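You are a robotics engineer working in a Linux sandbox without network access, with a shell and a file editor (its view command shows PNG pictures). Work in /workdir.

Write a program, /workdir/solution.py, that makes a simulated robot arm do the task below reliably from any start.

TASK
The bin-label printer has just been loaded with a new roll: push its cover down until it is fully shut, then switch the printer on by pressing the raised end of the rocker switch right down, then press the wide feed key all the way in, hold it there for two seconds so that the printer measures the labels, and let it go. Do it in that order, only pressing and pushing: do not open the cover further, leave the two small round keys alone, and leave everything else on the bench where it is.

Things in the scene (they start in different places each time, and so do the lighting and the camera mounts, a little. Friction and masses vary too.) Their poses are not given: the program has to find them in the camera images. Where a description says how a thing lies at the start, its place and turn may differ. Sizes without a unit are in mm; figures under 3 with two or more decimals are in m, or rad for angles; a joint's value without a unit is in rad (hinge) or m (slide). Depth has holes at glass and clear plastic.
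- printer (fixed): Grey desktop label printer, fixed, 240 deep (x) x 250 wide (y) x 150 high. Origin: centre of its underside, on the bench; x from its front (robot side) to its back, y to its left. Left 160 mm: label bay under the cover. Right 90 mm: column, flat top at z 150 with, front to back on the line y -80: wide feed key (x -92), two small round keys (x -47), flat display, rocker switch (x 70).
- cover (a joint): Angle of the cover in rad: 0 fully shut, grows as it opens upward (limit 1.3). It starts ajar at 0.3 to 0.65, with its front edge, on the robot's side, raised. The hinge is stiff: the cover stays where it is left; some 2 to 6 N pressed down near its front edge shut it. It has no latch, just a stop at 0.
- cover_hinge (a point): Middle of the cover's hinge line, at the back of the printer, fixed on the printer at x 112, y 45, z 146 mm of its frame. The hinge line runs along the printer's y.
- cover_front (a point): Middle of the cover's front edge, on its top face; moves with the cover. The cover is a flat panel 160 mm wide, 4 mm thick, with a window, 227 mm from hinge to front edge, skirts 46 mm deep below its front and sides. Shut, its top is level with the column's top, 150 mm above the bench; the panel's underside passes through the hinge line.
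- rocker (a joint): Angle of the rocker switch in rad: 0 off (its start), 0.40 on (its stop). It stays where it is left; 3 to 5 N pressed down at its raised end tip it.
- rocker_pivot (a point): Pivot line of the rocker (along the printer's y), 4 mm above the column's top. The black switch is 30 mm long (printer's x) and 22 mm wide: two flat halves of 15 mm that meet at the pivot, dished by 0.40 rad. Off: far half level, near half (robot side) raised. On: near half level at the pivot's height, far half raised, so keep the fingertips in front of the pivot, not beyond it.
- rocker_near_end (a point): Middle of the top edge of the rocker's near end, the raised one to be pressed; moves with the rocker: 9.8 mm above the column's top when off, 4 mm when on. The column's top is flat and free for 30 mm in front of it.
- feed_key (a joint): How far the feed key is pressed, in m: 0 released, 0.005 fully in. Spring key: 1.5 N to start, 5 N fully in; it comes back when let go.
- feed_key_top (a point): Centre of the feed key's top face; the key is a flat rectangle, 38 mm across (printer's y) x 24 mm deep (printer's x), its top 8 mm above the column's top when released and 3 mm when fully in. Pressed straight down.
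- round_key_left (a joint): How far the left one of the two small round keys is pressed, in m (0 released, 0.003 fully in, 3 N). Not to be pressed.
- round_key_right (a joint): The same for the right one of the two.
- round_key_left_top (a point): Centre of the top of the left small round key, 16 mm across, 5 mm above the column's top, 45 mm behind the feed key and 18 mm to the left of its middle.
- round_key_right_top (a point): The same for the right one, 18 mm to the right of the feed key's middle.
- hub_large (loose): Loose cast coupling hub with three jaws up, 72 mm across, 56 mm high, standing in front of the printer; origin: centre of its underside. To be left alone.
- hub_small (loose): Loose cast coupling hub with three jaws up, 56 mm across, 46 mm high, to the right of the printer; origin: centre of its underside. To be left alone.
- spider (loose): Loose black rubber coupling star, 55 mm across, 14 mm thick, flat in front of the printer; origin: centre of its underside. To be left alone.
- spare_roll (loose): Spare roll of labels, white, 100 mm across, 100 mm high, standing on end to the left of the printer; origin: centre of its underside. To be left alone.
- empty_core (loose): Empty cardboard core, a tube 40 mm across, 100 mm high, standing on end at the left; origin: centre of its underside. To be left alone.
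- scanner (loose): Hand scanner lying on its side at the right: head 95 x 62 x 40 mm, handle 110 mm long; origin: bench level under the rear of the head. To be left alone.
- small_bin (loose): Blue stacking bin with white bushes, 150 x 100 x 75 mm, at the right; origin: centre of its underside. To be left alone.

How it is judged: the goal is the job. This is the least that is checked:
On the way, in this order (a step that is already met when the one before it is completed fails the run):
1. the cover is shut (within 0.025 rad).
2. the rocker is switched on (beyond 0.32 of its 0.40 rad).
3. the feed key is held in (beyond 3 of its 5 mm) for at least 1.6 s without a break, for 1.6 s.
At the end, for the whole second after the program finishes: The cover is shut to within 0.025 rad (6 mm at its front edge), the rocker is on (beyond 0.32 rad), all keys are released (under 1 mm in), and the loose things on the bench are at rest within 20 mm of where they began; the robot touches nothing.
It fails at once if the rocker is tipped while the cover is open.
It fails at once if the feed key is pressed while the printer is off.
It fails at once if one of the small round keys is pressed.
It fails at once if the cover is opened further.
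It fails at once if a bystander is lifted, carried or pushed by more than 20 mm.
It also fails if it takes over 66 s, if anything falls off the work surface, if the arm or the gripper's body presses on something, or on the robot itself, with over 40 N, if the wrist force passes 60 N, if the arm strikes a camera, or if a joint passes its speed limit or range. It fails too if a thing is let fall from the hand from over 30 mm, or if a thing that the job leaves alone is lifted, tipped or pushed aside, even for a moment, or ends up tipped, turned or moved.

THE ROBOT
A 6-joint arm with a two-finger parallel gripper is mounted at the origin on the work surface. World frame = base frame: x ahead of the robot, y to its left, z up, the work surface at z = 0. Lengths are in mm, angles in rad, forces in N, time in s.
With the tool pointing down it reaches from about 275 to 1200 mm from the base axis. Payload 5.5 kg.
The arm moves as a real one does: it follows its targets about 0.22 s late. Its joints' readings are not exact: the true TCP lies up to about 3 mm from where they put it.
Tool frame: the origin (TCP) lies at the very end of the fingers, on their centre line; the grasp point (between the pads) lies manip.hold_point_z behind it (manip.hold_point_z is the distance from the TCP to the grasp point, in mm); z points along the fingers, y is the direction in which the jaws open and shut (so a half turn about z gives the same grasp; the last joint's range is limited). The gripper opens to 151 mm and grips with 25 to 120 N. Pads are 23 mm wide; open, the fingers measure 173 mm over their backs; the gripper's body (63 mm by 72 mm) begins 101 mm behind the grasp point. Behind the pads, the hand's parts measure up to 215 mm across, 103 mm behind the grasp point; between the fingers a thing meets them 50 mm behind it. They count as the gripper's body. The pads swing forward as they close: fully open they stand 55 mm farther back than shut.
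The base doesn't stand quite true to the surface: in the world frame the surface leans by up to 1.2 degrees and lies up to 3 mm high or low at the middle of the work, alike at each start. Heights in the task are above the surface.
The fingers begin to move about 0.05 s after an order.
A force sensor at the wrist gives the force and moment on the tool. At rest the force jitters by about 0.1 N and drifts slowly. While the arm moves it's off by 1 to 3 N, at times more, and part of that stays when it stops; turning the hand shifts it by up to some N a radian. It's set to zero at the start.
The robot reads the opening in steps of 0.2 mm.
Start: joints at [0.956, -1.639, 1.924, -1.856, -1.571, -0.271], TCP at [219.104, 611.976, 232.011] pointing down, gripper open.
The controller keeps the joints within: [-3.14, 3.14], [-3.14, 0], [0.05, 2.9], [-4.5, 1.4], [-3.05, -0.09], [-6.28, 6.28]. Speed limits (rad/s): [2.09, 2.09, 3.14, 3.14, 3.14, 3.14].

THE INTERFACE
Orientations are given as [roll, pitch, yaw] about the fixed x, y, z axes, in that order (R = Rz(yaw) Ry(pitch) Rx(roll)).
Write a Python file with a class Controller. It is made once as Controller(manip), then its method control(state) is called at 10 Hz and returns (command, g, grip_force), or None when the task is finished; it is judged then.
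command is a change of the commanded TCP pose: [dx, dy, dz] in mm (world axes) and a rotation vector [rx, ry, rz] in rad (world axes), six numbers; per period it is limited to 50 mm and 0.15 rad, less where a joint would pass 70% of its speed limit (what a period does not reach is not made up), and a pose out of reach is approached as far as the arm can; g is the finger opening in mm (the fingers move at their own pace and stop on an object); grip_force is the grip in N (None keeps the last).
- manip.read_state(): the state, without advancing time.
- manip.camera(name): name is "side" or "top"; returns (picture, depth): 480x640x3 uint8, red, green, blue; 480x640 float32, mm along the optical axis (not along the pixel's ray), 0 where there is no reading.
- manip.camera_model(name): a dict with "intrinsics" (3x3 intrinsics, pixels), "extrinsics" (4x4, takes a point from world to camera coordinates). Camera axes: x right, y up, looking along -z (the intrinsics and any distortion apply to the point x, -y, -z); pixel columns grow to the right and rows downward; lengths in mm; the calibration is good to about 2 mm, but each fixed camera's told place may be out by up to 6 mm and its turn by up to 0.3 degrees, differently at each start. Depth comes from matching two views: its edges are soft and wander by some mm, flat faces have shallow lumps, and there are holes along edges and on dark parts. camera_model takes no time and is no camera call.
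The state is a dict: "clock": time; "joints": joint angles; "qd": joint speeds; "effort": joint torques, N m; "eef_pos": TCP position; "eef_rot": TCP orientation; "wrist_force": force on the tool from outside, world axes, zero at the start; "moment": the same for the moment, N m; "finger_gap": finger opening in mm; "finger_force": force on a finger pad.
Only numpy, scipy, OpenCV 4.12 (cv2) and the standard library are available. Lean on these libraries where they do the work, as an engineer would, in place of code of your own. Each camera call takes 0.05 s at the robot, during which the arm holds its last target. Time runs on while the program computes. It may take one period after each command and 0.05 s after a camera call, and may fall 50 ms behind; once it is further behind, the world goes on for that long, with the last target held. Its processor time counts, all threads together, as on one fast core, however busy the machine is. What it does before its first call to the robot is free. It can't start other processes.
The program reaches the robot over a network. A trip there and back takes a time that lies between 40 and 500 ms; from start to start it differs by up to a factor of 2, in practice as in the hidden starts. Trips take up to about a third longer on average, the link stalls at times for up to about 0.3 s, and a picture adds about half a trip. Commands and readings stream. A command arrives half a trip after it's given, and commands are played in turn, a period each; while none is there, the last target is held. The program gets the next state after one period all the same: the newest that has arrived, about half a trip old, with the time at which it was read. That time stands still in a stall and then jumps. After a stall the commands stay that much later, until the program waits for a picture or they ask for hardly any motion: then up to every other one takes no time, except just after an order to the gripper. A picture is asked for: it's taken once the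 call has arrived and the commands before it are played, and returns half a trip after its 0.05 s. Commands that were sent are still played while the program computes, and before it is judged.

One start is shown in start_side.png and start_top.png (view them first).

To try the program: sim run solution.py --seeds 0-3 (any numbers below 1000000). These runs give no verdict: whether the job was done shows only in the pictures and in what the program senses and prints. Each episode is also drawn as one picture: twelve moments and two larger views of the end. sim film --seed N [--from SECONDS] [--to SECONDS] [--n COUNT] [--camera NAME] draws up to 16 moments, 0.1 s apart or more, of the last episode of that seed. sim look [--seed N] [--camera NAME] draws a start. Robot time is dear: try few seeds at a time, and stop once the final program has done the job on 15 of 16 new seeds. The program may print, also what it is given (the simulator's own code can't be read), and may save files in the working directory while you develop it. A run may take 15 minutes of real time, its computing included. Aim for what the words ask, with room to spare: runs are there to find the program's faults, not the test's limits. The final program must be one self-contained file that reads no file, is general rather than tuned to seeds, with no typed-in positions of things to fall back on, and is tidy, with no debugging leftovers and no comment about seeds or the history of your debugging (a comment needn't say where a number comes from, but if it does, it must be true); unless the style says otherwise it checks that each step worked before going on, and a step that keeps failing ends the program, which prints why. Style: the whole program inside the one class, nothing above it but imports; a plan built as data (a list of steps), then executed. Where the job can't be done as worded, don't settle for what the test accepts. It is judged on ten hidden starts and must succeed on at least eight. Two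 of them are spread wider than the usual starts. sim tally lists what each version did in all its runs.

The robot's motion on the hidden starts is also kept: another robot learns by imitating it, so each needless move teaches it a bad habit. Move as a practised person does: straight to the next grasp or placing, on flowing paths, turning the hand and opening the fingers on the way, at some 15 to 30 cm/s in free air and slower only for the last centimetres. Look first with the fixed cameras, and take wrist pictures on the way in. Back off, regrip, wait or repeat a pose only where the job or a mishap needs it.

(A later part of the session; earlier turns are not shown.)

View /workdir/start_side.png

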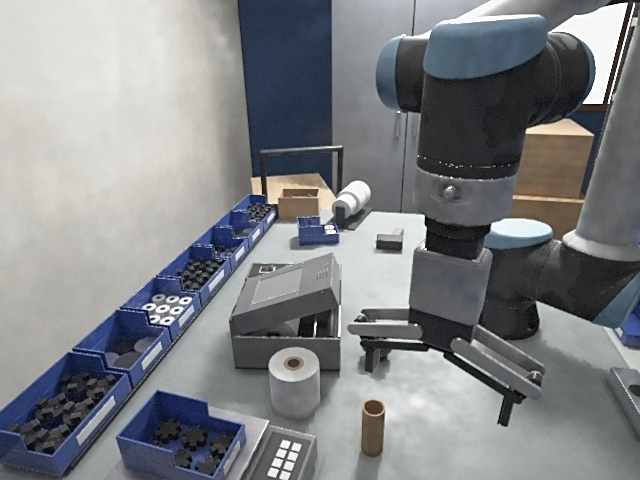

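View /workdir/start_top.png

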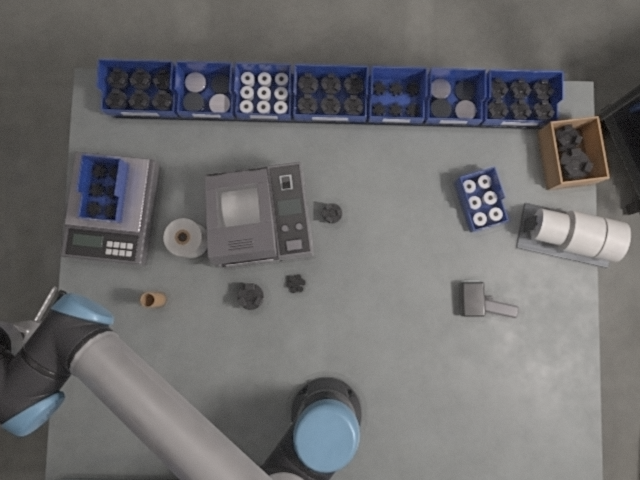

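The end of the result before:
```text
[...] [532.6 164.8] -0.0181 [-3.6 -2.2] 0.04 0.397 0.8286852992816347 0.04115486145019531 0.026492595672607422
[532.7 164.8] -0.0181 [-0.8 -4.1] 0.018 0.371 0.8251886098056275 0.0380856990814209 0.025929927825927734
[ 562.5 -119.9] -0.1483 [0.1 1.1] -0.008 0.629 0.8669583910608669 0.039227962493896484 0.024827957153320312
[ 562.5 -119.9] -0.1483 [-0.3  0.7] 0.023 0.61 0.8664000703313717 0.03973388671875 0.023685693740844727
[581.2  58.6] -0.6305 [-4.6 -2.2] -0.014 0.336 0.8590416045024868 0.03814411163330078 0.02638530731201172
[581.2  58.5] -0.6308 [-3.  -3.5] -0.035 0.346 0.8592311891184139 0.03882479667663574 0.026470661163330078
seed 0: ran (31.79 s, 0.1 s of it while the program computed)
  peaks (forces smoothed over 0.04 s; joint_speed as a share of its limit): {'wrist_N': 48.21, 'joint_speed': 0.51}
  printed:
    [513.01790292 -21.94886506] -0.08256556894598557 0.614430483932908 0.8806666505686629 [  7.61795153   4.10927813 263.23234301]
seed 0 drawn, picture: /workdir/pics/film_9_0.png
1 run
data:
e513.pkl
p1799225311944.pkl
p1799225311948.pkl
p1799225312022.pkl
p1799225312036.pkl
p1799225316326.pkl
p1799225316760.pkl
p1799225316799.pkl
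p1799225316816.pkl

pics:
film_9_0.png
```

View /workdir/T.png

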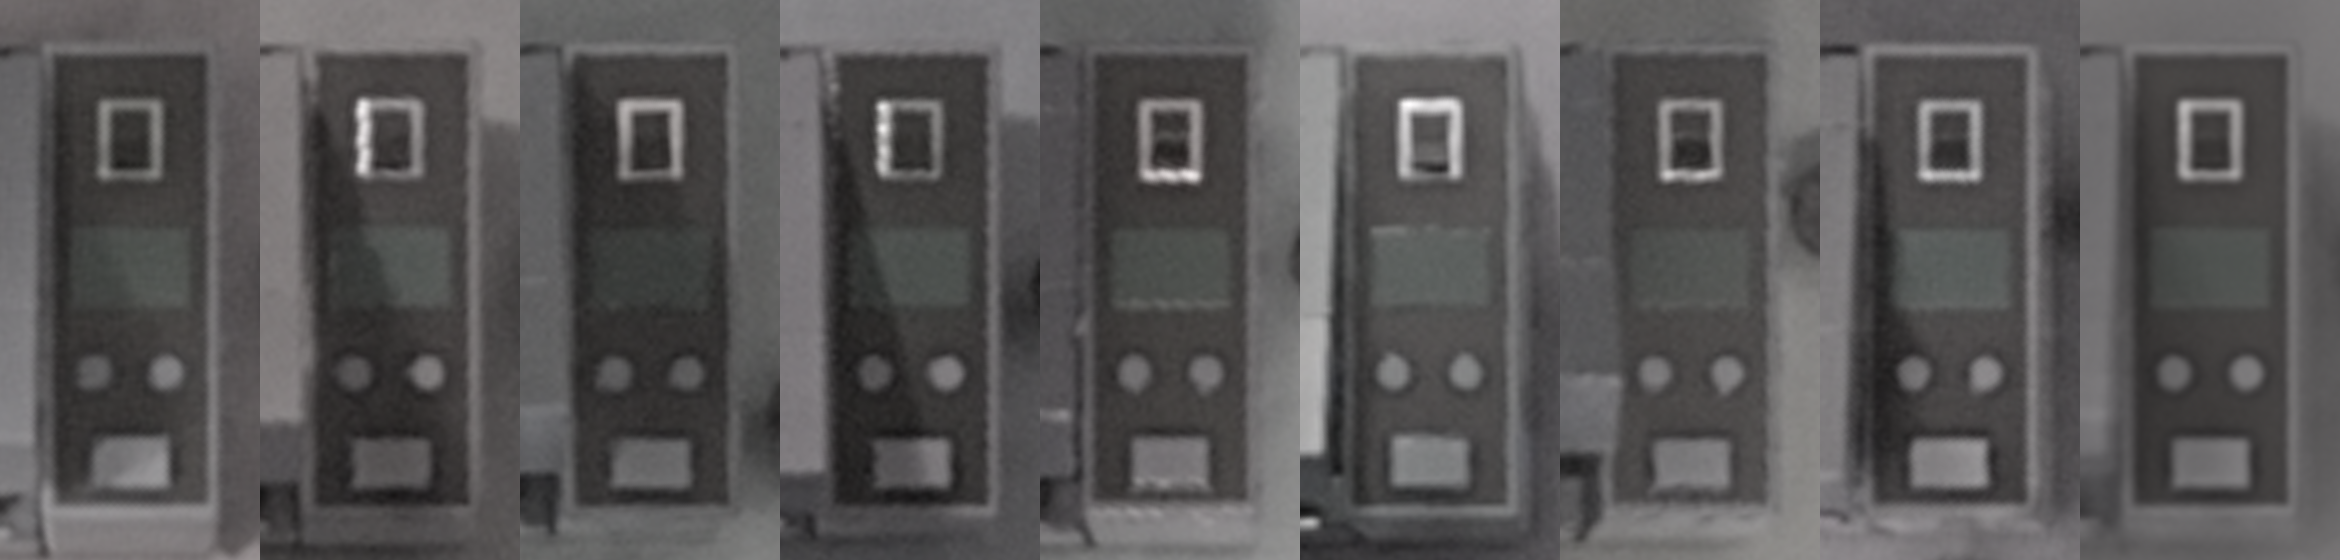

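```bash
cd /workdir; cat > l.py <<'E'
import pickle,sys,numpy as np,cv2
np.set_printoptions(precision=2,suppress=True,linewidth=160)
log,pics,info=pickle.load(open(sys.argv[1],'rb'))
for i,(t,s,p) in enumerate(log):
    if t!='go' or i%4==0:print(t,round(s['clock'],2),p,s['eef_pos'],s['wrist_force'],s['moment'],s['finger_gap'])
R=[np.hstack([v['top'][0][0],v['side'][0][0]]) for v in pics.values()]
cv2.imwrite('T.png',np.vstack([R[2],R[4],R[5]])[...,::-1])
E
python3 l.py data/e513.pkl
```

View /workdir/T.png

View /workdir/pics/film_9_0.png

```text
go 0.0 [219.11 611.95 232.98] [219.1  611.97 232.  ] [0. 0. 0.] [-0. -0.  0.] 150.72
go 0.89 [223.22 602.79 252.77] [219.12 611.85 233.23] [-0.11 -0.1  -0.39] [ 0.02 -0.    0.  ] 122.88000000000001
go 1.3 [250.6  541.67 284.54] [222.99 603.42 250.26] [-1.01  0.56 -0.5 ] [ 0.11  0.05 -0.  ] 51.264
go 1.71 [311.85 404.95 310.52] [249.29 546.92 281.61] [-0.03  1.45 -0.2 ] [ 0.17  0.09 -0.01] 0.0
go 2.1 [389.21 232.3  319.82] [307.9  421.61 308.22] [-0.65  0.73  1.1 ] [0.08 0.05 0.01] 0.0
go 2.5 [450.47  95.58 311.83] [383.98 254.42 319.08] [-0.57 -0.3  -0.25] [-0.06 -0.03 -0.  ] 0.0
go 2.9 [477.85  34.46 295.24] [445.1  113.6  312.92] [ 0.62 -1.41  0.5 ] [-0.14 -0.08 -0.  ] 0.0
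go 3.3 [481.96  25.3  283.66] [474.98  42.11 297.33] [ 0.16 -0.86 -0.3 ] [-0.1  -0.05 -0.  ] 0.0
go 3.71 [481.96  25.28 283.08] [481.54  26.21 285.  ] [-0.22 -0.22 -0.29] [ 0.   -0.01 -0.  ] 0.0
arc 4.0 [481.96  25.28 283.08] [481.92  25.37 283.24] [-0.47  0.21 -0.05] [0.02 0.02 0.  ] -0.0
arc 4.55 [481.5   25.32 282.56] [481.97  25.3  283.09] [-0.25  0.25  0.06] [ 0.02 -0.01  0.01] 0.0
arc 4.66 [480.16  25.43 281.04] [481.97  25.29 283.08] [-0.27  0.18  0.07] [ 0.03 -0.02  0.01] 0.0
arc 4.76 [478.06  25.61 278.6 ] [481.95  25.3  283.08] [-0.25  0.16 -0.04] [ 0.02 -0.01 -0.01] 0.0
arc 4.86 [475.32  25.83 275.29] [481.82  25.3  282.92] [-0.17  0.04 -0.  ] [ 0.02 -0.01  0.  ] 0.0
arc 4.95 [472.06  26.1  271.16] [481.34  25.33 282.37] [-0.05  0.23  0.04] [ 0.03 -0.01  0.  ] 0.0
arc 5.04 [468.41  26.41 266.27] [480.39  25.42 281.29] [-0.13 -0.14  0.07] [ 0.02 -0.04  0.01] -0.0
arc 5.16 [464.5   26.73 260.67] [478.38  25.58 278.91] [-0.62 -0.26 -0.32] [ 0.02 -0.03  0.01] 0.0
arc 5.25 [460.47  27.06 254.44] [476.19  25.75 276.26] [-0.1  -0.66  0.29] [ 0.02 -0.02 -0.  ] 0.0
arc 5.36 [456.42  27.4  247.65] [473.    26.02 272.22] [-0.13  0.15  0.42] [ 0.03 -0.03  0.  ] -0.0
arc 5.46 [452.47  27.72 240.39] [469.6   26.29 267.68] [-0.45 -0.09  0.31] [ 0.03 -0.02  0.  ] 0.0
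arc 5.54 [448.71  28.04 232.76] [466.53  26.55 263.33] [-0.16  0.14  0.49] [ 0.02 -0.01  0.01] 0.0
arc 5.66 [445.23  28.32 224.87] [462.16  26.87 256.69] [-0.13  0.17  2.45] [-0.01  0.08 -0.01] 0.0
arc 5.75 [442.07  28.58 216.84] [458.5   27.15 250.71] [-0.7  -0.52  3.14] [-0.1   0.29 -0.  ] 0.0
arc 5.85 [439.3   28.81 208.8 ] [454.61  27.45 243.79] [-0.76 -0.63  2.24] [-0.15  0.29 -0.  ] 0.0
arc 5.95 [436.92  29.01 200.88] [450.84  27.73 236.42] [-0.44 -0.75  2.98] [-0.3   0.38  0.01] 0.0
arc 6.05 [434.94  29.17 193.22] [447.28  28.02 228.71] [-1.08 -0.87  2.58] [-0.36  0.36  0.01] 0.0
arc 6.15 [433.35  29.31 185.97] [444.03  28.28 220.83] [-1.18 -0.84  2.72] [-0.41  0.33 -0.01] 0.0
arc 6.26 [432.13  29.41 179.26] [440.86  28.52 212.21] [-1.67 -1.67  2.4 ] [-0.51  0.34 -0.01] 0.0
arc 6.35 [431.22  29.48 173.22] [438.55  28.71 204.98] [-1.18 -1.58  2.52] [-0.57  0.3   0.02] 0.0
arc 6.46 [430.58  29.54 168.  ] [436.28  28.87 196.76] [-0.84 -1.71  1.7 ] [-0.65  0.22  0.02] 0.0
arc 6.55 [430.15  29.57 163.72] [434.65  29.01 189.99] [-1.02 -2.38  1.57] [-0.74  0.07  0.03] 0.0
arc 6.66 [429.9   29.59 160.51] [433.13  29.14 182.57] [ 0.66 -1.53  1.6 ] [-0.64 -0.07  0.01] -0.0
arc 6.75 [429.76  29.6  158.49] [432.15  29.22 176.83] [ 0.23 -1.66  1.65] [-0.63 -0.17  0.01] -0.0
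arc 6.85 [429.72  29.61 157.79] [431.35  29.3  171.35] [ 0.95 -1.49  1.83] [-0.57 -0.27  0.02] -0.0
cover 6.95 [429.72  29.61 157.79] [430.77  29.37 166.73] [ 0.48 -1.29  1.67] [-0.51 -0.34  0.01] -0.0
cover 7.06 [429.72  29.61 157.79] [430.37  29.43 162.84] [ 0.67 -1.12  1.52] [-0.44 -0.4   0.  ] -0.0
cover 7.15 [429.72  29.61 157.79] [430.15  29.46 160.59] [ 0.96 -0.74  1.65] [-0.37 -0.42 -0.  ] -0.0
cover 7.25 [429.72  29.61 157.79] [430.03  29.48 159.23] [ 0.92 -0.81  1.05] [-0.37 -0.46  0.01] -0.0
cover 7.34 [429.72  29.61 157.79] [429.99  29.48 158.57] [ 1.12 -1.09  1.34] [-0.38 -0.45  0.01] -0.0
cover 7.45 [429.72  29.61 157.49] [429.98  29.47 158.24] [ 0.97 -0.94  1.42] [-0.38 -0.42 -0.  ] -0.0
cover 7.55 [429.72  29.61 157.19] [429.97  29.48 158.12] [ 0.97 -0.92  1.44] [-0.36 -0.41 -0.01] -0.0
cover 7.66 [429.72  29.61 156.89] [429.97  29.48 158.07] [ 0.99 -0.85  1.36] [-0.36 -0.43  0.01] -0.0
cover 7.76 [429.72  29.61 156.59] [429.98  29.47 157.97] [ 0.94 -0.79  1.42] [-0.36 -0.38  0.  ] -0.0
cover 7.86 [429.72  29.61 156.29] [429.96  29.48 157.76] [ 0.92 -0.89  1.57] [-0.36 -0.38  0.01] -0.0
cover 7.95 [429.72  29.61 155.99] [429.95  29.47 157.54] [ 0.82 -0.84  1.47] [-0.38 -0.34  0.02] -0.0
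cover 8.06 [429.72  29.61 155.69] [429.94  29.48 157.23] [ 0.76 -0.84  1.41] [-0.37 -0.31  0.02] -0.0
cover 8.15 [429.72  29.61 155.39] [429.93  29.48 156.95] [ 0.53 -0.86  1.56] [-0.37 -0.28  0.01] -0.0
cover 8.25 [429.72  29.61 155.09] [429.93  29.47 156.66] [ 0.51 -1.06  1.64] [-0.39 -0.24  0.  ] -0.0
cover 8.36 [429.72  29.61 154.79] [429.92  29.47 156.32] [ 0.32 -1.22  1.65] [-0.4  -0.21  0.02] -0.0
cover 8.45 [429.72  29.61 154.49] [429.92  29.47 156.05] [ 0.16 -0.97  1.74] [-0.41 -0.19 -0.  ] -0.0
cover 8.55 [429.72  29.61 154.19] [429.9   29.47 155.74] [ 0.18 -1.02  1.5 ] [-0.4  -0.14  0.01] -0.0
cover 8.64 [429.72  29.61 153.89] [429.9   29.47 155.46] [ 0.05 -1.18  1.55] [-0.42 -0.12  0.01] -0.0
cover 8.75 [429.72  29.61 153.59] [429.88  29.48 155.12] [ 0.13 -1.01  1.52] [-0.43 -0.09  0.01] -0.0
cover 8.85 [429.72  29.61 153.29] [429.88  29.47 154.82] [-0.07 -0.96  1.46] [-0.42 -0.06  0.01] -0.0
cover 8.96 [429.72  29.61 152.99] [429.87  29.47 154.5 ] [-0.09 -1.2   1.59] [-0.43 -0.03  0.01] -0.0
cover 9.05 [429.72  29.61 152.69] [429.87  29.47 154.21] [-0.34 -1.28  1.55] [-0.43  0.    0.02] -0.0
cover 9.15 [429.72  29.61 152.39] [429.86  29.48 153.91] [-0.24 -1.17  1.62] [-0.44  0.02  0.01] -0.0
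cover 9.26 [429.72  29.61 152.09] [429.84  29.48 153.58] [-0.39 -1.21  1.68] [-0.45  0.04  0.01] -0.0
cover 9.36 [429.72  29.61 151.79] [429.84  29.48 153.28] [-0.31 -1.    1.62] [-0.45  0.05  0.  ] 0.0
cover 9.44 [429.72  29.61 151.49] [429.84  29.48 153.03] [-0.5  -1.09  1.82] [-0.46  0.09  0.02] 0.0
cover 9.55 [429.72  29.61 151.19] [429.83  29.47 152.69] [-0.38 -1.2   1.52] [-0.47  0.09  0.02] 0.0
cover 9.65 [429.72  29.61 150.89] [429.82  29.47 152.38] [-0.46 -1.44  1.66] [-0.49  0.12  0.01] 0.0
cover 9.75 [429.72  29.61 150.59] [429.83  29.47 152.09] [-0.61 -1.47  1.57] [-0.49  0.14  0.01] 0.0
cover 9.86 [429.72  29.61 150.29] [429.82  29.47 151.76] [-0.73 -1.35  1.59] [-0.49  0.17  0.02] 0.0
cover 9.95 [429.72  29.61 149.99] [429.81  29.47 151.48] [-0.65 -1.32  1.72] [-0.51  0.17  0.02] 0.0
cover 10.05 [429.72  29.61 149.69] [429.81  29.47 151.18] [-0.78 -1.28  1.59] [-0.51  0.2   0.  ] 0.0
cover 10.15 [429.72  29.61 149.39] [429.81  29.47 150.88] [-0.68 -1.17  1.6 ] [-0.51  0.22  0.  ] 0.0
cover 10.24 [429.72  29.61 149.09] [429.79  29.47 150.59] [-0.83 -1.28  1.74] [-0.52  0.23  0.02] 0.0
cover 10.36 [429.72  29.61 148.79] [429.79  29.48 150.24] [-0.76 -1.47  1.69] [-0.52  0.25  0.01] 0.0
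cover 10.46 [429.72  29.61 148.49] [429.8   29.47 149.96] [-0.79 -1.29  1.63] [-0.52  0.27  0.  ] 0.0
cover 10.56 [429.72  29.61 148.19] [429.79  29.47 149.64] [-0.9  -1.19  1.71] [-0.5   0.28  0.01] 0.0
cover 10.66 [429.72  29.61 147.89] [429.8   29.47 149.35] [-0.62 -1.28  1.83] [-0.45  0.23 -0.02] 0.0
cover 10.74 [429.72  29.61 147.59] [429.85  29.47 149.2 ] [-3.19 -0.34  6.91] [-0.12  1.22  0.  ] 0.0
cover 10.84 [429.72  29.61 147.59] [429.92  29.45 149.13] [-6.41  0.8  12.74] [ 0.3   2.52 -0.02] 0.0
cover 10.96 [429.72  29.61 147.59] [429.99  29.42 149.05] [-10.54   2.09  19.78] [ 0.79  4.18 -0.02] 0.0
cover 11.05 [429.72  29.61 147.59] [430.04  29.41 148.99] [-13.73   3.1   25.34] [ 1.18  5.47 -0.02] 0.0
cover 11.16 [429.72  29.61 147.59] [430.07  29.4  148.94] [-16.45   3.82  29.35] [ 1.47  6.47 -0.03] 0.0
cover 11.26 [429.72  29.61 147.59] [430.1   29.39 148.93] [-17.45   4.    31.03] [ 1.6   6.89 -0.04] 0.0
cover 11.33 [429.72  29.61 147.59] [430.1   29.39 148.93] [-17.85   4.18  31.5 ] [ 1.64  7.06 -0.03] 0.0
cover 11.46 [429.72  29.61 147.59] [430.1   29.39 148.91] [-17.98   4.23  31.98] [ 1.67  7.16 -0.03] 0.0
cover 11.53 [429.72  29.61 147.59] [430.1   29.39 148.92] [-18.2    4.26  32.16] [ 1.68  7.2  -0.04] 0.0
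go 12.22 [430.57  28.68 153.2 ] [430.11  29.38 148.92] [-18.29   4.4   32.1 ] [ 1.67  7.21 -0.04] 0.0
go 12.61 [465.25  -9.02 177.88] [431.03  28.16 152.96] [-0.79  1.   -0.35] [ 0.08  0.06 -0.01] -0.0
go 13.02 [533.79 -83.51 181.98] [463.57  -6.44 175.78] [-0.34 -0.51 -0.27] [0.11 0.09 0.  ] -0.0
go 13.41 [ 554.56 -106.09  167.46] [526.29 -74.47 182.08] [ 0.95 -0.25  0.07] [-0.09 -0.11  0.  ] 0.0
go 13.8 [ 554.62 -106.16  166.33] [ 552.49 -103.8   169.66] [-0.23 -0.64  0.19] [-0.03 -0.04 -0.  ] 0.0
rocker 14.12 [ 554.62 -106.16  166.03] [ 554.47 -105.99  166.56] [-0.23  0.07  0.11] [ 0.01  0.   -0.  ] 0.0
rocker 14.67 [ 554.62 -106.16  165.73] [ 554.62 -106.15  166.35] [-0.34  0.08  0.13] [ 0.01 -0.01 -0.01] 0.0
rocker 14.76 [ 554.62 -106.16  165.43] [ 554.62 -106.15  166.34] [-0.29  0.12  0.01] [ 0.03 -0.   -0.01] 0.0
rocker 14.86 [ 554.62 -106.16  165.13] [ 554.63 -106.14  166.26] [-0.42  0.07  0.04] [ 0.03 -0.    0.01] 0.0
rocker 14.96 [ 554.62 -106.16  164.83] [ 554.62 -106.15  166.06] [-0.33  0.18  0.14] [ 0.02 -0.01  0.  ] 0.0
rocker 15.07 [ 554.62 -106.16  164.53] [ 554.63 -106.15  165.81] [-0.38  0.17  0.12] [ 0.02  0.   -0.01] 0.0
rocker 15.17 [ 554.62 -106.16  164.23] [ 554.63 -106.15  165.53] [-0.52  0.17  0.14] [ 0.02 -0.   -0.  ] 0.0
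rocker 15.26 [ 554.62 -106.16  163.93] [ 554.62 -106.14  165.25] [-0.38  0.02  0.07] [ 0.02 -0.    0.  ] 0.0
rocker 15.36 [ 554.62 -106.16  163.63] [ 554.62 -106.15  164.95] [-0.24 -0.08 -0.  ] [ 0.02  0.   -0.  ] -0.0
rocker 15.47 [ 554.62 -106.16  163.33] [ 554.62 -106.14  164.63] [-0.31  0.    0.  ] [ 0.01 -0.01  0.01] -0.0
rocker 15.57 [ 554.62 -106.16  163.03] [ 554.63 -106.14  164.34] [-0.22 -0.06  0.01] [ 0.01 -0.01  0.02] 0.0
rocker 15.66 [ 554.62 -106.16  162.73] [ 554.62 -106.14  164.06] [ 0.02 -0.04 -0.17] [ 0.01 -0.01 -0.01] 0.0
rocker 15.75 [ 554.62 -106.16  162.43] [ 554.61 -106.14  163.78] [ 0.03 -0.01 -0.06] [ 0.03  0.   -0.01] 0.0
rocker 15.85 [ 554.62 -106.16  162.13] [ 554.62 -106.16  163.49] [-0.21  0.15  0.01] [ 0.03 -0.    0.  ] -0.0
rocker 15.97 [ 554.62 -106.16  161.83] [ 554.62 -106.15  163.14] [-0.18  0.26 -0.05] [ 0.02 -0.01  0.01] 0.0
rocker 16.06 [ 554.62 -106.16  161.53] [ 554.63 -106.15  162.87] [-0.08  0.11  0.03] [ 0.01 -0.   -0.  ] 0.0
rocker 16.17 [ 554.62 -106.16  161.23] [ 554.62 -106.15  162.53] [-0.25  0.11  0.03] [ 0.03 -0.    0.01] 0.0
rocker 16.26 [ 554.62 -106.16  160.93] [ 554.62 -106.15  162.26] [-0.2   0.14  0.05] [ 0.02 -0.    0.01] -0.0
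rocker 16.36 [ 554.62 -106.16  160.63] [ 554.62 -106.14  161.96] [-0.24  0.05  0.11] [ 0.01  0.   -0.  ] -0.0
rocker 16.4 [ 554.62 -106.16  160.33] [ 554.62 -106.15  161.83] [-0.51 -0.01  0.11] [ 0.03  0.01 -0.  ] 0.0
rocker 16.57 [ 554.62 -106.16  160.03] [ 554.62 -106.15  161.34] [-0.15  0.25  0.06] [ 0.03 -0.02  0.02] 0.0
rocker 16.67 [ 554.62 -106.16  159.73] [ 554.62 -106.15  161.1 ] [-0.24  0.21  0.05] [ 0.03 -0.01  0.01] -0.0
rocker 16.77 [ 554.62 -106.16  159.43] [ 554.62 -106.15  160.87] [-0.34  0.1  -0.03] [ 0.02 -0.   -0.  ] 0.0
rocker 16.85 [ 554.62 -106.16  159.13] [ 554.62 -106.15  160.64] [-0.22  0.18  0.1 ] [0.03 0.01 0.01] -0.0
rocker 16.94 [ 554.62 -106.16  158.83] [ 554.61 -106.14  160.36] [-0.25 -0.02 -0.06] [ 0.02  0.   -0.01] 0.0
rocker 17.06 [ 554.62 -106.16  158.53] [ 554.62 -106.16  160.03] [-0.11  0.03  0.19] [ 0.   -0.   -0.01] 0.0
rocker 17.17 [ 554.62 -106.16  158.23] [ 554.62 -106.15  159.71] [-0.22  0.07  0.24] [0.03 0.   0.  ] 0.0
rocker 17.26 [ 554.62 -106.16  157.93] [ 554.63 -106.15  159.44] [-0.29  0.12  1.03] [0.05 0.01 0.01] -0.0
rocker 17.36 [ 554.62 -106.16  157.63] [ 554.73 -106.19  159.29] [-1.18  0.66  3.61] [0.3  0.33 0.01] -0.0
rocker 17.46 [ 554.62 -106.16  157.33] [ 554.74 -106.19  159.07] [-2.    0.9   4.06] [ 0.36  0.65 -0.  ] -0.0
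rocker 17.57 [ 554.62 -106.16  157.03] [ 554.68 -106.18  158.72] [-2.72  1.04  3.87] [ 0.36  0.93 -0.01] -0.0
rocker 17.67 [ 554.62 -106.16  156.73] [ 554.63 -106.19  158.4 ] [-3.4   0.82  4.27] [ 0.34  1.15 -0.01] -0.0
rocker 17.76 [ 554.62 -106.16  156.43] [ 554.56 -106.17  158.07] [-4.02  0.94  4.38] [ 0.35  1.4  -0.02] -0.0
rocker 17.86 [ 554.62 -106.16  156.13] [ 554.52 -106.17  157.75] [-4.28  1.1   4.37] [ 0.33  1.58 -0.02] -0.0
rocker 17.95 [ 554.62 -106.16  155.83] [ 554.47 -106.16  157.45] [-4.56  1.06  4.54] [ 0.29  1.68 -0.01] -0.0
rocker 18.06 [ 554.62 -106.16  155.53] [ 554.51 -106.18  157.14] [-3.73  0.68  4.17] [ 0.25  1.4  -0.01] -0.0
rocker 18.17 [ 554.62 -106.16  155.23] [ 554.52 -106.19  156.82] [-3.59  0.71  4.06] [ 0.2   1.35 -0.02] -0.0
rocker 18.27 [ 554.62 -106.16  154.93] [ 554.53 -106.21  156.53] [-3.59  0.53  3.85] [ 0.17  1.31 -0.01] -0.0
rocker 18.36 [ 554.62 -106.16  154.63] [ 554.53 -106.2   156.24] [-3.45  0.39  4.02] [ 0.15  1.27 -0.01] -0.0
rocker 18.47 [ 554.62 -106.16  154.33] [ 554.53 -106.21  155.91] [-3.27  0.28  3.71] [ 0.11  1.23 -0.03] -0.0
rocker 18.56 [ 554.62 -106.16  154.03] [ 554.54 -106.2   155.65] [-3.44  0.33  3.99] [ 0.13  1.2  -0.02] -0.0
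rocker 18.66 [ 554.62 -106.16  153.73] [ 554.54 -106.21  155.35] [-3.1   0.35  3.55] [ 0.11  1.16 -0.02] -0.0
rocker 18.77 [ 554.62 -106.16  153.43] [ 554.55 -106.21  155.03] [-3.25  0.3   3.63] [ 0.11  1.14 -0.03] -0.0
rocker 18.86 [ 554.62 -106.16  153.13] [ 554.56 -106.21  154.75] [-3.07  0.48  3.56] [ 0.09  1.13 -0.03] -0.0
rocker 18.96 [ 554.62 -106.16  152.83] [ 554.56 -106.21  154.45] [-2.97  0.24  3.58] [ 0.08  1.12 -0.02] -0.0
rocker 19.07 [ 554.62 -106.16  152.53] [ 554.55 -106.21  154.13] [-3.28  0.14  3.53] [ 0.08  1.18 -0.02] -0.0
rocker 19.16 [ 554.62 -106.16  152.23] [ 554.53 -106.21  153.83] [-3.41  0.24  3.82] [ 0.09  1.22 -0.01] -0.0
rocker 19.26 [ 554.62 -106.16  151.93] [ 554.56 -106.22  153.57] [-4.28  0.91  6.35] [ 0.3   1.54 -0.01] -0.0
rocker 19.36 [ 554.62 -106.16  151.93] [ 554.65 -106.25  153.48] [-6.45  1.9  10.37] [ 0.72  2.36 -0.01] 0.0
rocker 19.45 [ 554.62 -106.16  151.93] [ 554.71 -106.28  153.4 ] [-8.23  2.98 14.48] [ 1.1   3.05 -0.02] 0.0
rocker 19.56 [ 554.62 -106.16  151.93] [ 554.8  -106.31  153.3 ] [-10.15   4.08  19.12] [ 1.56  3.89 -0.01] 0.0
rocker 19.66 [ 554.62 -106.16  151.93] [ 554.87 -106.33  153.21] [-12.1    5.27  22.81] [ 1.91  4.59 -0.  ] 0.0
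rocker 19.75 [ 554.62 -106.16  151.93] [ 554.9  -106.33  153.18] [-13.06   5.57  24.57] [ 2.1   4.95 -0.  ] 0.0
rocker 19.87 [ 554.62 -106.16  151.93] [ 554.91 -106.34  153.15] [-13.54   5.71  25.57] [ 2.2   5.16 -0.01] 0.0
rocker 19.95 [ 554.62 -106.16  151.93] [ 554.93 -106.35  153.15] [-13.75   5.88  25.87] [ 2.23  5.21 -0.01] 0.0
rocker 20.06 [ 554.62 -106.16  151.93] [ 554.93 -106.35  153.15] [-13.68   5.93  26.03] [2.24 5.25 0.  ] 0.0
go 20.77 [ 553.63 -106.07  157.5 ] [ 554.93 -106.35  153.14] [-13.84   6.04  26.13] [2.26 5.29 0.  ] 0.0
go 21.16 [ 513.51 -102.75  180.31] [ 552.96 -105.99  157.25] [ 0.46  0.02 -0.24] [ 0.02 -0.07  0.  ] 0.0
go 21.56 [434.22 -96.19 180.7 ] [ 517.82 -103.42  177.88] [-0.13  0.4  -0.33] [ 0.01 -0.14 -0.01] 0.0
go 21.96 [410.19 -94.2  165.05] [444.3  -97.55 181.52] [-0.57  0.89  0.41] [ 0.03  0.12 -0.01] 0.0
go 22.36 [410.12 -94.2  163.92] [412.53 -94.41 167.35] [-0.61  0.57 -0.21] [0.02 0.04 0.  ] -0.0
feed 22.65 [410.12 -94.2  163.62] [410.29 -94.2  164.23] [-0.27 -0.01  0.03] [0.03 0.   0.  ] 0.0
feed 22.76 [410.12 -94.2  163.32] [410.18 -94.19 164.05] [-0.26  0.11  0.04] [0.01 0.   0.  ] 0.0
feed 22.86 [410.12 -94.2  163.02] [410.14 -94.19 163.98] [ 0.01  0.17 -0.04] [ 0.03 -0.02  0.  ] 0.0
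feed 22.95 [410.12 -94.2  162.72] [410.13 -94.19 163.91] [-0.15  0.15 -0.03] [ 0.02 -0.01 -0.01] 0.0
feed 23.06 [410.12 -94.2  162.42] [410.12 -94.19 163.73] [-0.25 -0.07  0.15] [ 0.01 -0.02 -0.  ] 0.0
feed 23.15 [410.12 -94.2  162.12] [410.12 -94.18 163.5 ] [-0.11  0.09 -0.01] [ 0.03 -0.01  0.01] 0.0
feed 23.27 [410.12 -94.2  161.82] [410.12 -94.19 163.18] [-0.23  0.07  0.01] [0.03 0.   0.  ] 0.0
feed 23.36 [410.12 -94.2  161.52] [410.11 -94.18 162.91] [-0.14  0.15  0.07] [0.03 0.01 0.01] -0.0
feed 23.46 [410.12 -94.2  161.22] [410.12 -94.19 162.63] [-0.19  0.1   0.17] [ 0.03 -0.   -0.  ] 0.0
feed 23.56 [410.12 -94.2  160.92] [410.11 -94.19 162.32] [-0.02  0.11  0.1 ] [ 0.01 -0.02 -0.01] 0.0
feed 23.66 [410.12 -94.2  160.62] [410.11 -94.19 162.03] [-0.29 -0.01 -0.03] [ 0.01 -0.01  0.  ] 0.0
feed 23.76 [410.12 -94.2  160.32] [410.11 -94.19 161.72] [-0.18  0.05  0.07] [ 0.02 -0.02  0.01] -0.0
feed 23.87 [410.12 -94.2  160.02] [410.1  -94.18 161.39] [-0.27  0.09  0.04] [ 0.01 -0.01  0.01] 0.0
feed 23.96 [410.12 -94.2  159.72] [410.11 -94.18 161.11] [0.03 0.16 0.  ] [ 0.03 -0.01 -0.01] -0.0
feed 24.06 [410.12 -94.2  159.42] [410.11 -94.19 160.84] [-0.22  0.07 -0.24] [ 0.02 -0.02 -0.01] -0.0
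feed 24.06 [410.12 -94.2  159.12] [410.11 -94.19 160.84] [-0.22  0.07 -0.24] [ 0.02 -0.02 -0.01] -0.0
feed 24.06 [410.12 -94.2  158.82] [410.11 -94.19 160.84] [-0.22  0.07 -0.24] [ 0.02 -0.02 -0.01] -0.0
feed 24.36 [410.12 -94.2  158.52] [410.1  -94.18 159.97] [-0.17  0.    0.  ] [ 0.02 -0.02  0.  ] 0.0
feed 24.47 [410.12 -94.2  158.22] [410.11 -94.18 159.82] [-0.2  -0.08  0.14] [ 0.01 -0.01  0.  ] 0.0
feed 24.56 [410.12 -94.2  157.92] [410.11 -94.18 159.66] [-0.2   0.11  0.17] [ 0.03 -0.   -0.01] 0.0
feed 24.66 [410.12 -94.2  157.62] [410.11 -94.18 159.42] [-0.21  0.27  0.14] [ 0.02 -0.01 -0.01] -0.0
feed 24.76 [410.12 -94.2  157.32] [410.12 -94.19 159.16] [-0.48  0.17  0.02] [ 0.02 -0.01 -0.01] 0.0
feed 24.86 [410.12 -94.2  157.02] [410.1  -94.18 158.85] [-0.11  0.19  0.08] [ 0.04  0.01 -0.  ] -0.0
feed 24.96 [410.12 -94.2  156.72] [410.12 -94.19 158.58] [-0.39  0.21  0.04] [ 0.02 -0.    0.  ] 0.0
feed 25.06 [410.12 -94.2  156.42] [410.11 -94.19 158.27] [-0.18  0.03  0.09] [ 0.03 -0.    0.  ] 0.0
feed 25.17 [410.12 -94.2  156.12] [410.12 -94.18 157.95] [-0.22  0.09  0.  ] [ 0.03 -0.01 -0.  ] 0.0
feed 25.25 [410.12 -94.2  155.82] [410.15 -94.2  157.76] [-0.56  0.35  1.48] [ 0.21  0.16 -0.01] -0.0
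feed 25.37 [410.12 -94.2  155.52] [410.15 -94.2  157.43] [-0.84  0.68  1.79] [0.24 0.21 0.  ] -0.0
feed 25.47 [410.12 -94.2  155.22] [410.16 -94.21 157.14] [-0.76  0.78  1.93] [0.26 0.24 0.02] -0.0
feed 25.57 [410.12 -94.2  154.92] [410.16 -94.2  156.85] [-0.87  0.66  2.02] [0.28 0.26 0.  ] -0.0
feed 25.66 [410.12 -94.2  154.62] [410.17 -94.21 156.59] [-1.05  0.97  2.31] [0.33 0.31 0.01] -0.0
feed 25.76 [410.12 -94.2  154.32] [410.17 -94.21 156.29] [-1.09  0.99  2.81] [0.32 0.35 0.01] -0.0
feed 25.87 [410.12 -94.2  154.02] [410.17 -94.22 155.98] [-1.23  0.97  2.9 ] [0.38 0.37 0.  ] -0.0
feed 25.97 [410.12 -94.2  153.72] [410.17 -94.22 155.7 ] [-1.37  0.97  3.23] [0.39 0.42 0.02] -0.0
feed 26.06 [410.12 -94.2  153.42] [410.18 -94.22 155.42] [-1.44  0.99  3.52] [0.42 0.43 0.  ] -0.0
feed 26.16 [410.12 -94.2  153.12] [410.18 -94.22 155.13] [-1.35  0.95  3.28] [ 0.44  0.47 -0.  ] -0.0
feed 26.26 [410.12 -94.2  152.82] [410.18 -94.23 154.84] [-1.54  1.14  3.62] [0.48 0.51 0.  ] -0.0
feed 26.36 [410.12 -94.2  152.52] [410.18 -94.22 154.55] [-1.67  1.06  3.73] [0.49 0.55 0.  ] -0.0
feed 26.46 [410.12 -94.2  152.22] [410.19 -94.22 154.25] [-1.82  1.26  4.07] [0.52 0.58 0.  ] -0.0
feed 26.57 [410.12 -94.2  151.92] [410.2  -94.23 153.95] [-1.88  1.24  4.17] [ 0.53  0.62 -0.  ] -0.0
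feed 26.66 [410.12 -94.2  151.62] [410.2  -94.23 153.68] [-1.99  1.57  4.49] [0.56 0.65 0.01] -0.0
feed 26.77 [410.12 -94.2  151.32] [410.19 -94.23 153.35] [-2.    1.29  4.42] [0.58 0.68 0.01] -0.0
feed 26.87 [410.12 -94.2  151.02] [410.2  -94.24 153.07] [-2.34  1.47  4.68] [ 0.6   0.72 -0.  ] -0.0
feed 26.92 [410.12 -94.2  150.72] [410.21 -94.24 152.92] [-2.16  1.56  4.79] [0.62 0.75 0.01] -0.0
feed 26.92 [410.12 -94.2  150.42] [410.21 -94.24 152.92] [-2.16  1.56  4.79] [0.62 0.75 0.01] -0.0
feed 27.16 [410.12 -94.2  150.42] [410.33 -94.3  152.6 ] [-7.53  5.68 17.04] [ 2.31  2.91 -0.01] 0.0
feed 27.27 [410.12 -94.2  150.42] [410.37 -94.33 152.49] [-10.11   7.8   22.56] [ 3.07  3.99 -0.01] 0.0
feed 27.36 [410.12 -94.2  150.42] [410.41 -94.34 152.39] [-12.42   9.39  27.08] [ 3.7   4.91 -0.02] 0.0
feed 27.46 [410.12 -94.2  150.42] [410.47 -94.37 152.3 ] [-14.88  11.14  32.13] [ 4.42  5.9  -0.03] 0.0
feed 27.57 [410.12 -94.2  150.42] [410.5  -94.39 152.19] [-17.39  12.95  37.37] [ 5.14  6.94 -0.04] 0.0
feed 27.67 [410.12 -94.2  150.42] [410.52 -94.41 152.14] [-18.82  13.9   39.69] [ 5.5   7.45 -0.04] 0.0
feed 27.75 [410.12 -94.2  150.42] [410.54 -94.42 152.13] [-19.29  14.24  40.71] [ 5.65  7.68 -0.04] 0.0
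feed 27.87 [410.12 -94.2  150.42] [410.54 -94.42 152.11] [-19.68  14.42  41.3 ] [ 5.73  7.81 -0.04] 0.0
feed 27.97 [410.12 -94.2  150.42] [410.54 -94.43 152.12] [-19.83  14.52  41.38] [ 5.77  7.86 -0.04] 0.0
feed 28.06 [410.12 -94.2  150.42] [410.55 -94.42 152.11] [-19.68  14.61  41.6 ] [ 5.78  7.89 -0.04] 0.0
feed 28.17 [410.12 -94.2  150.42] [410.54 -94.42 152.11] [-19.76  14.67  41.7 ] [ 5.8   7.91 -0.05] 0.0
feed 28.26 [410.12 -94.2  150.42] [410.55 -94.43 152.12] [-19.86  14.74  41.46] [ 5.79  7.9  -0.02] 0.0
feed 28.37 [410.12 -94.2  150.42] [410.54 -94.42 152.11] [-19.9   14.6   41.61] [ 5.78  7.89 -0.04] 0.0
feed 28.42 [410.12 -94.2  150.42] [410.55 -94.42 152.11] [-19.93  14.73  41.73] [ 5.78  7.9  -0.02] 0.0
feed 28.42 [410.12 -94.2  150.42] [410.55 -94.42 152.11] [-19.93  14.73  41.73] [ 5.78  7.9  -0.02] 0.0
go 29.26 [410.12 -94.2  156.67] [410.55 -94.42 152.11] [-19.88  14.75  41.57] [ 5.8   7.9  -0.03] 0.0
go 29.66 [410.12 -94.2  184.17] [410.23 -94.23 156.96] [-0.07  0.65  1.35] [ 0.22 -0.03  0.01] 0.0
go 30.07 [410.12 -94.2  190.42] [410.22 -94.26 181.4 ] [-0.16  0.01  0.32] [0.02 0.   0.01] 0.0
```

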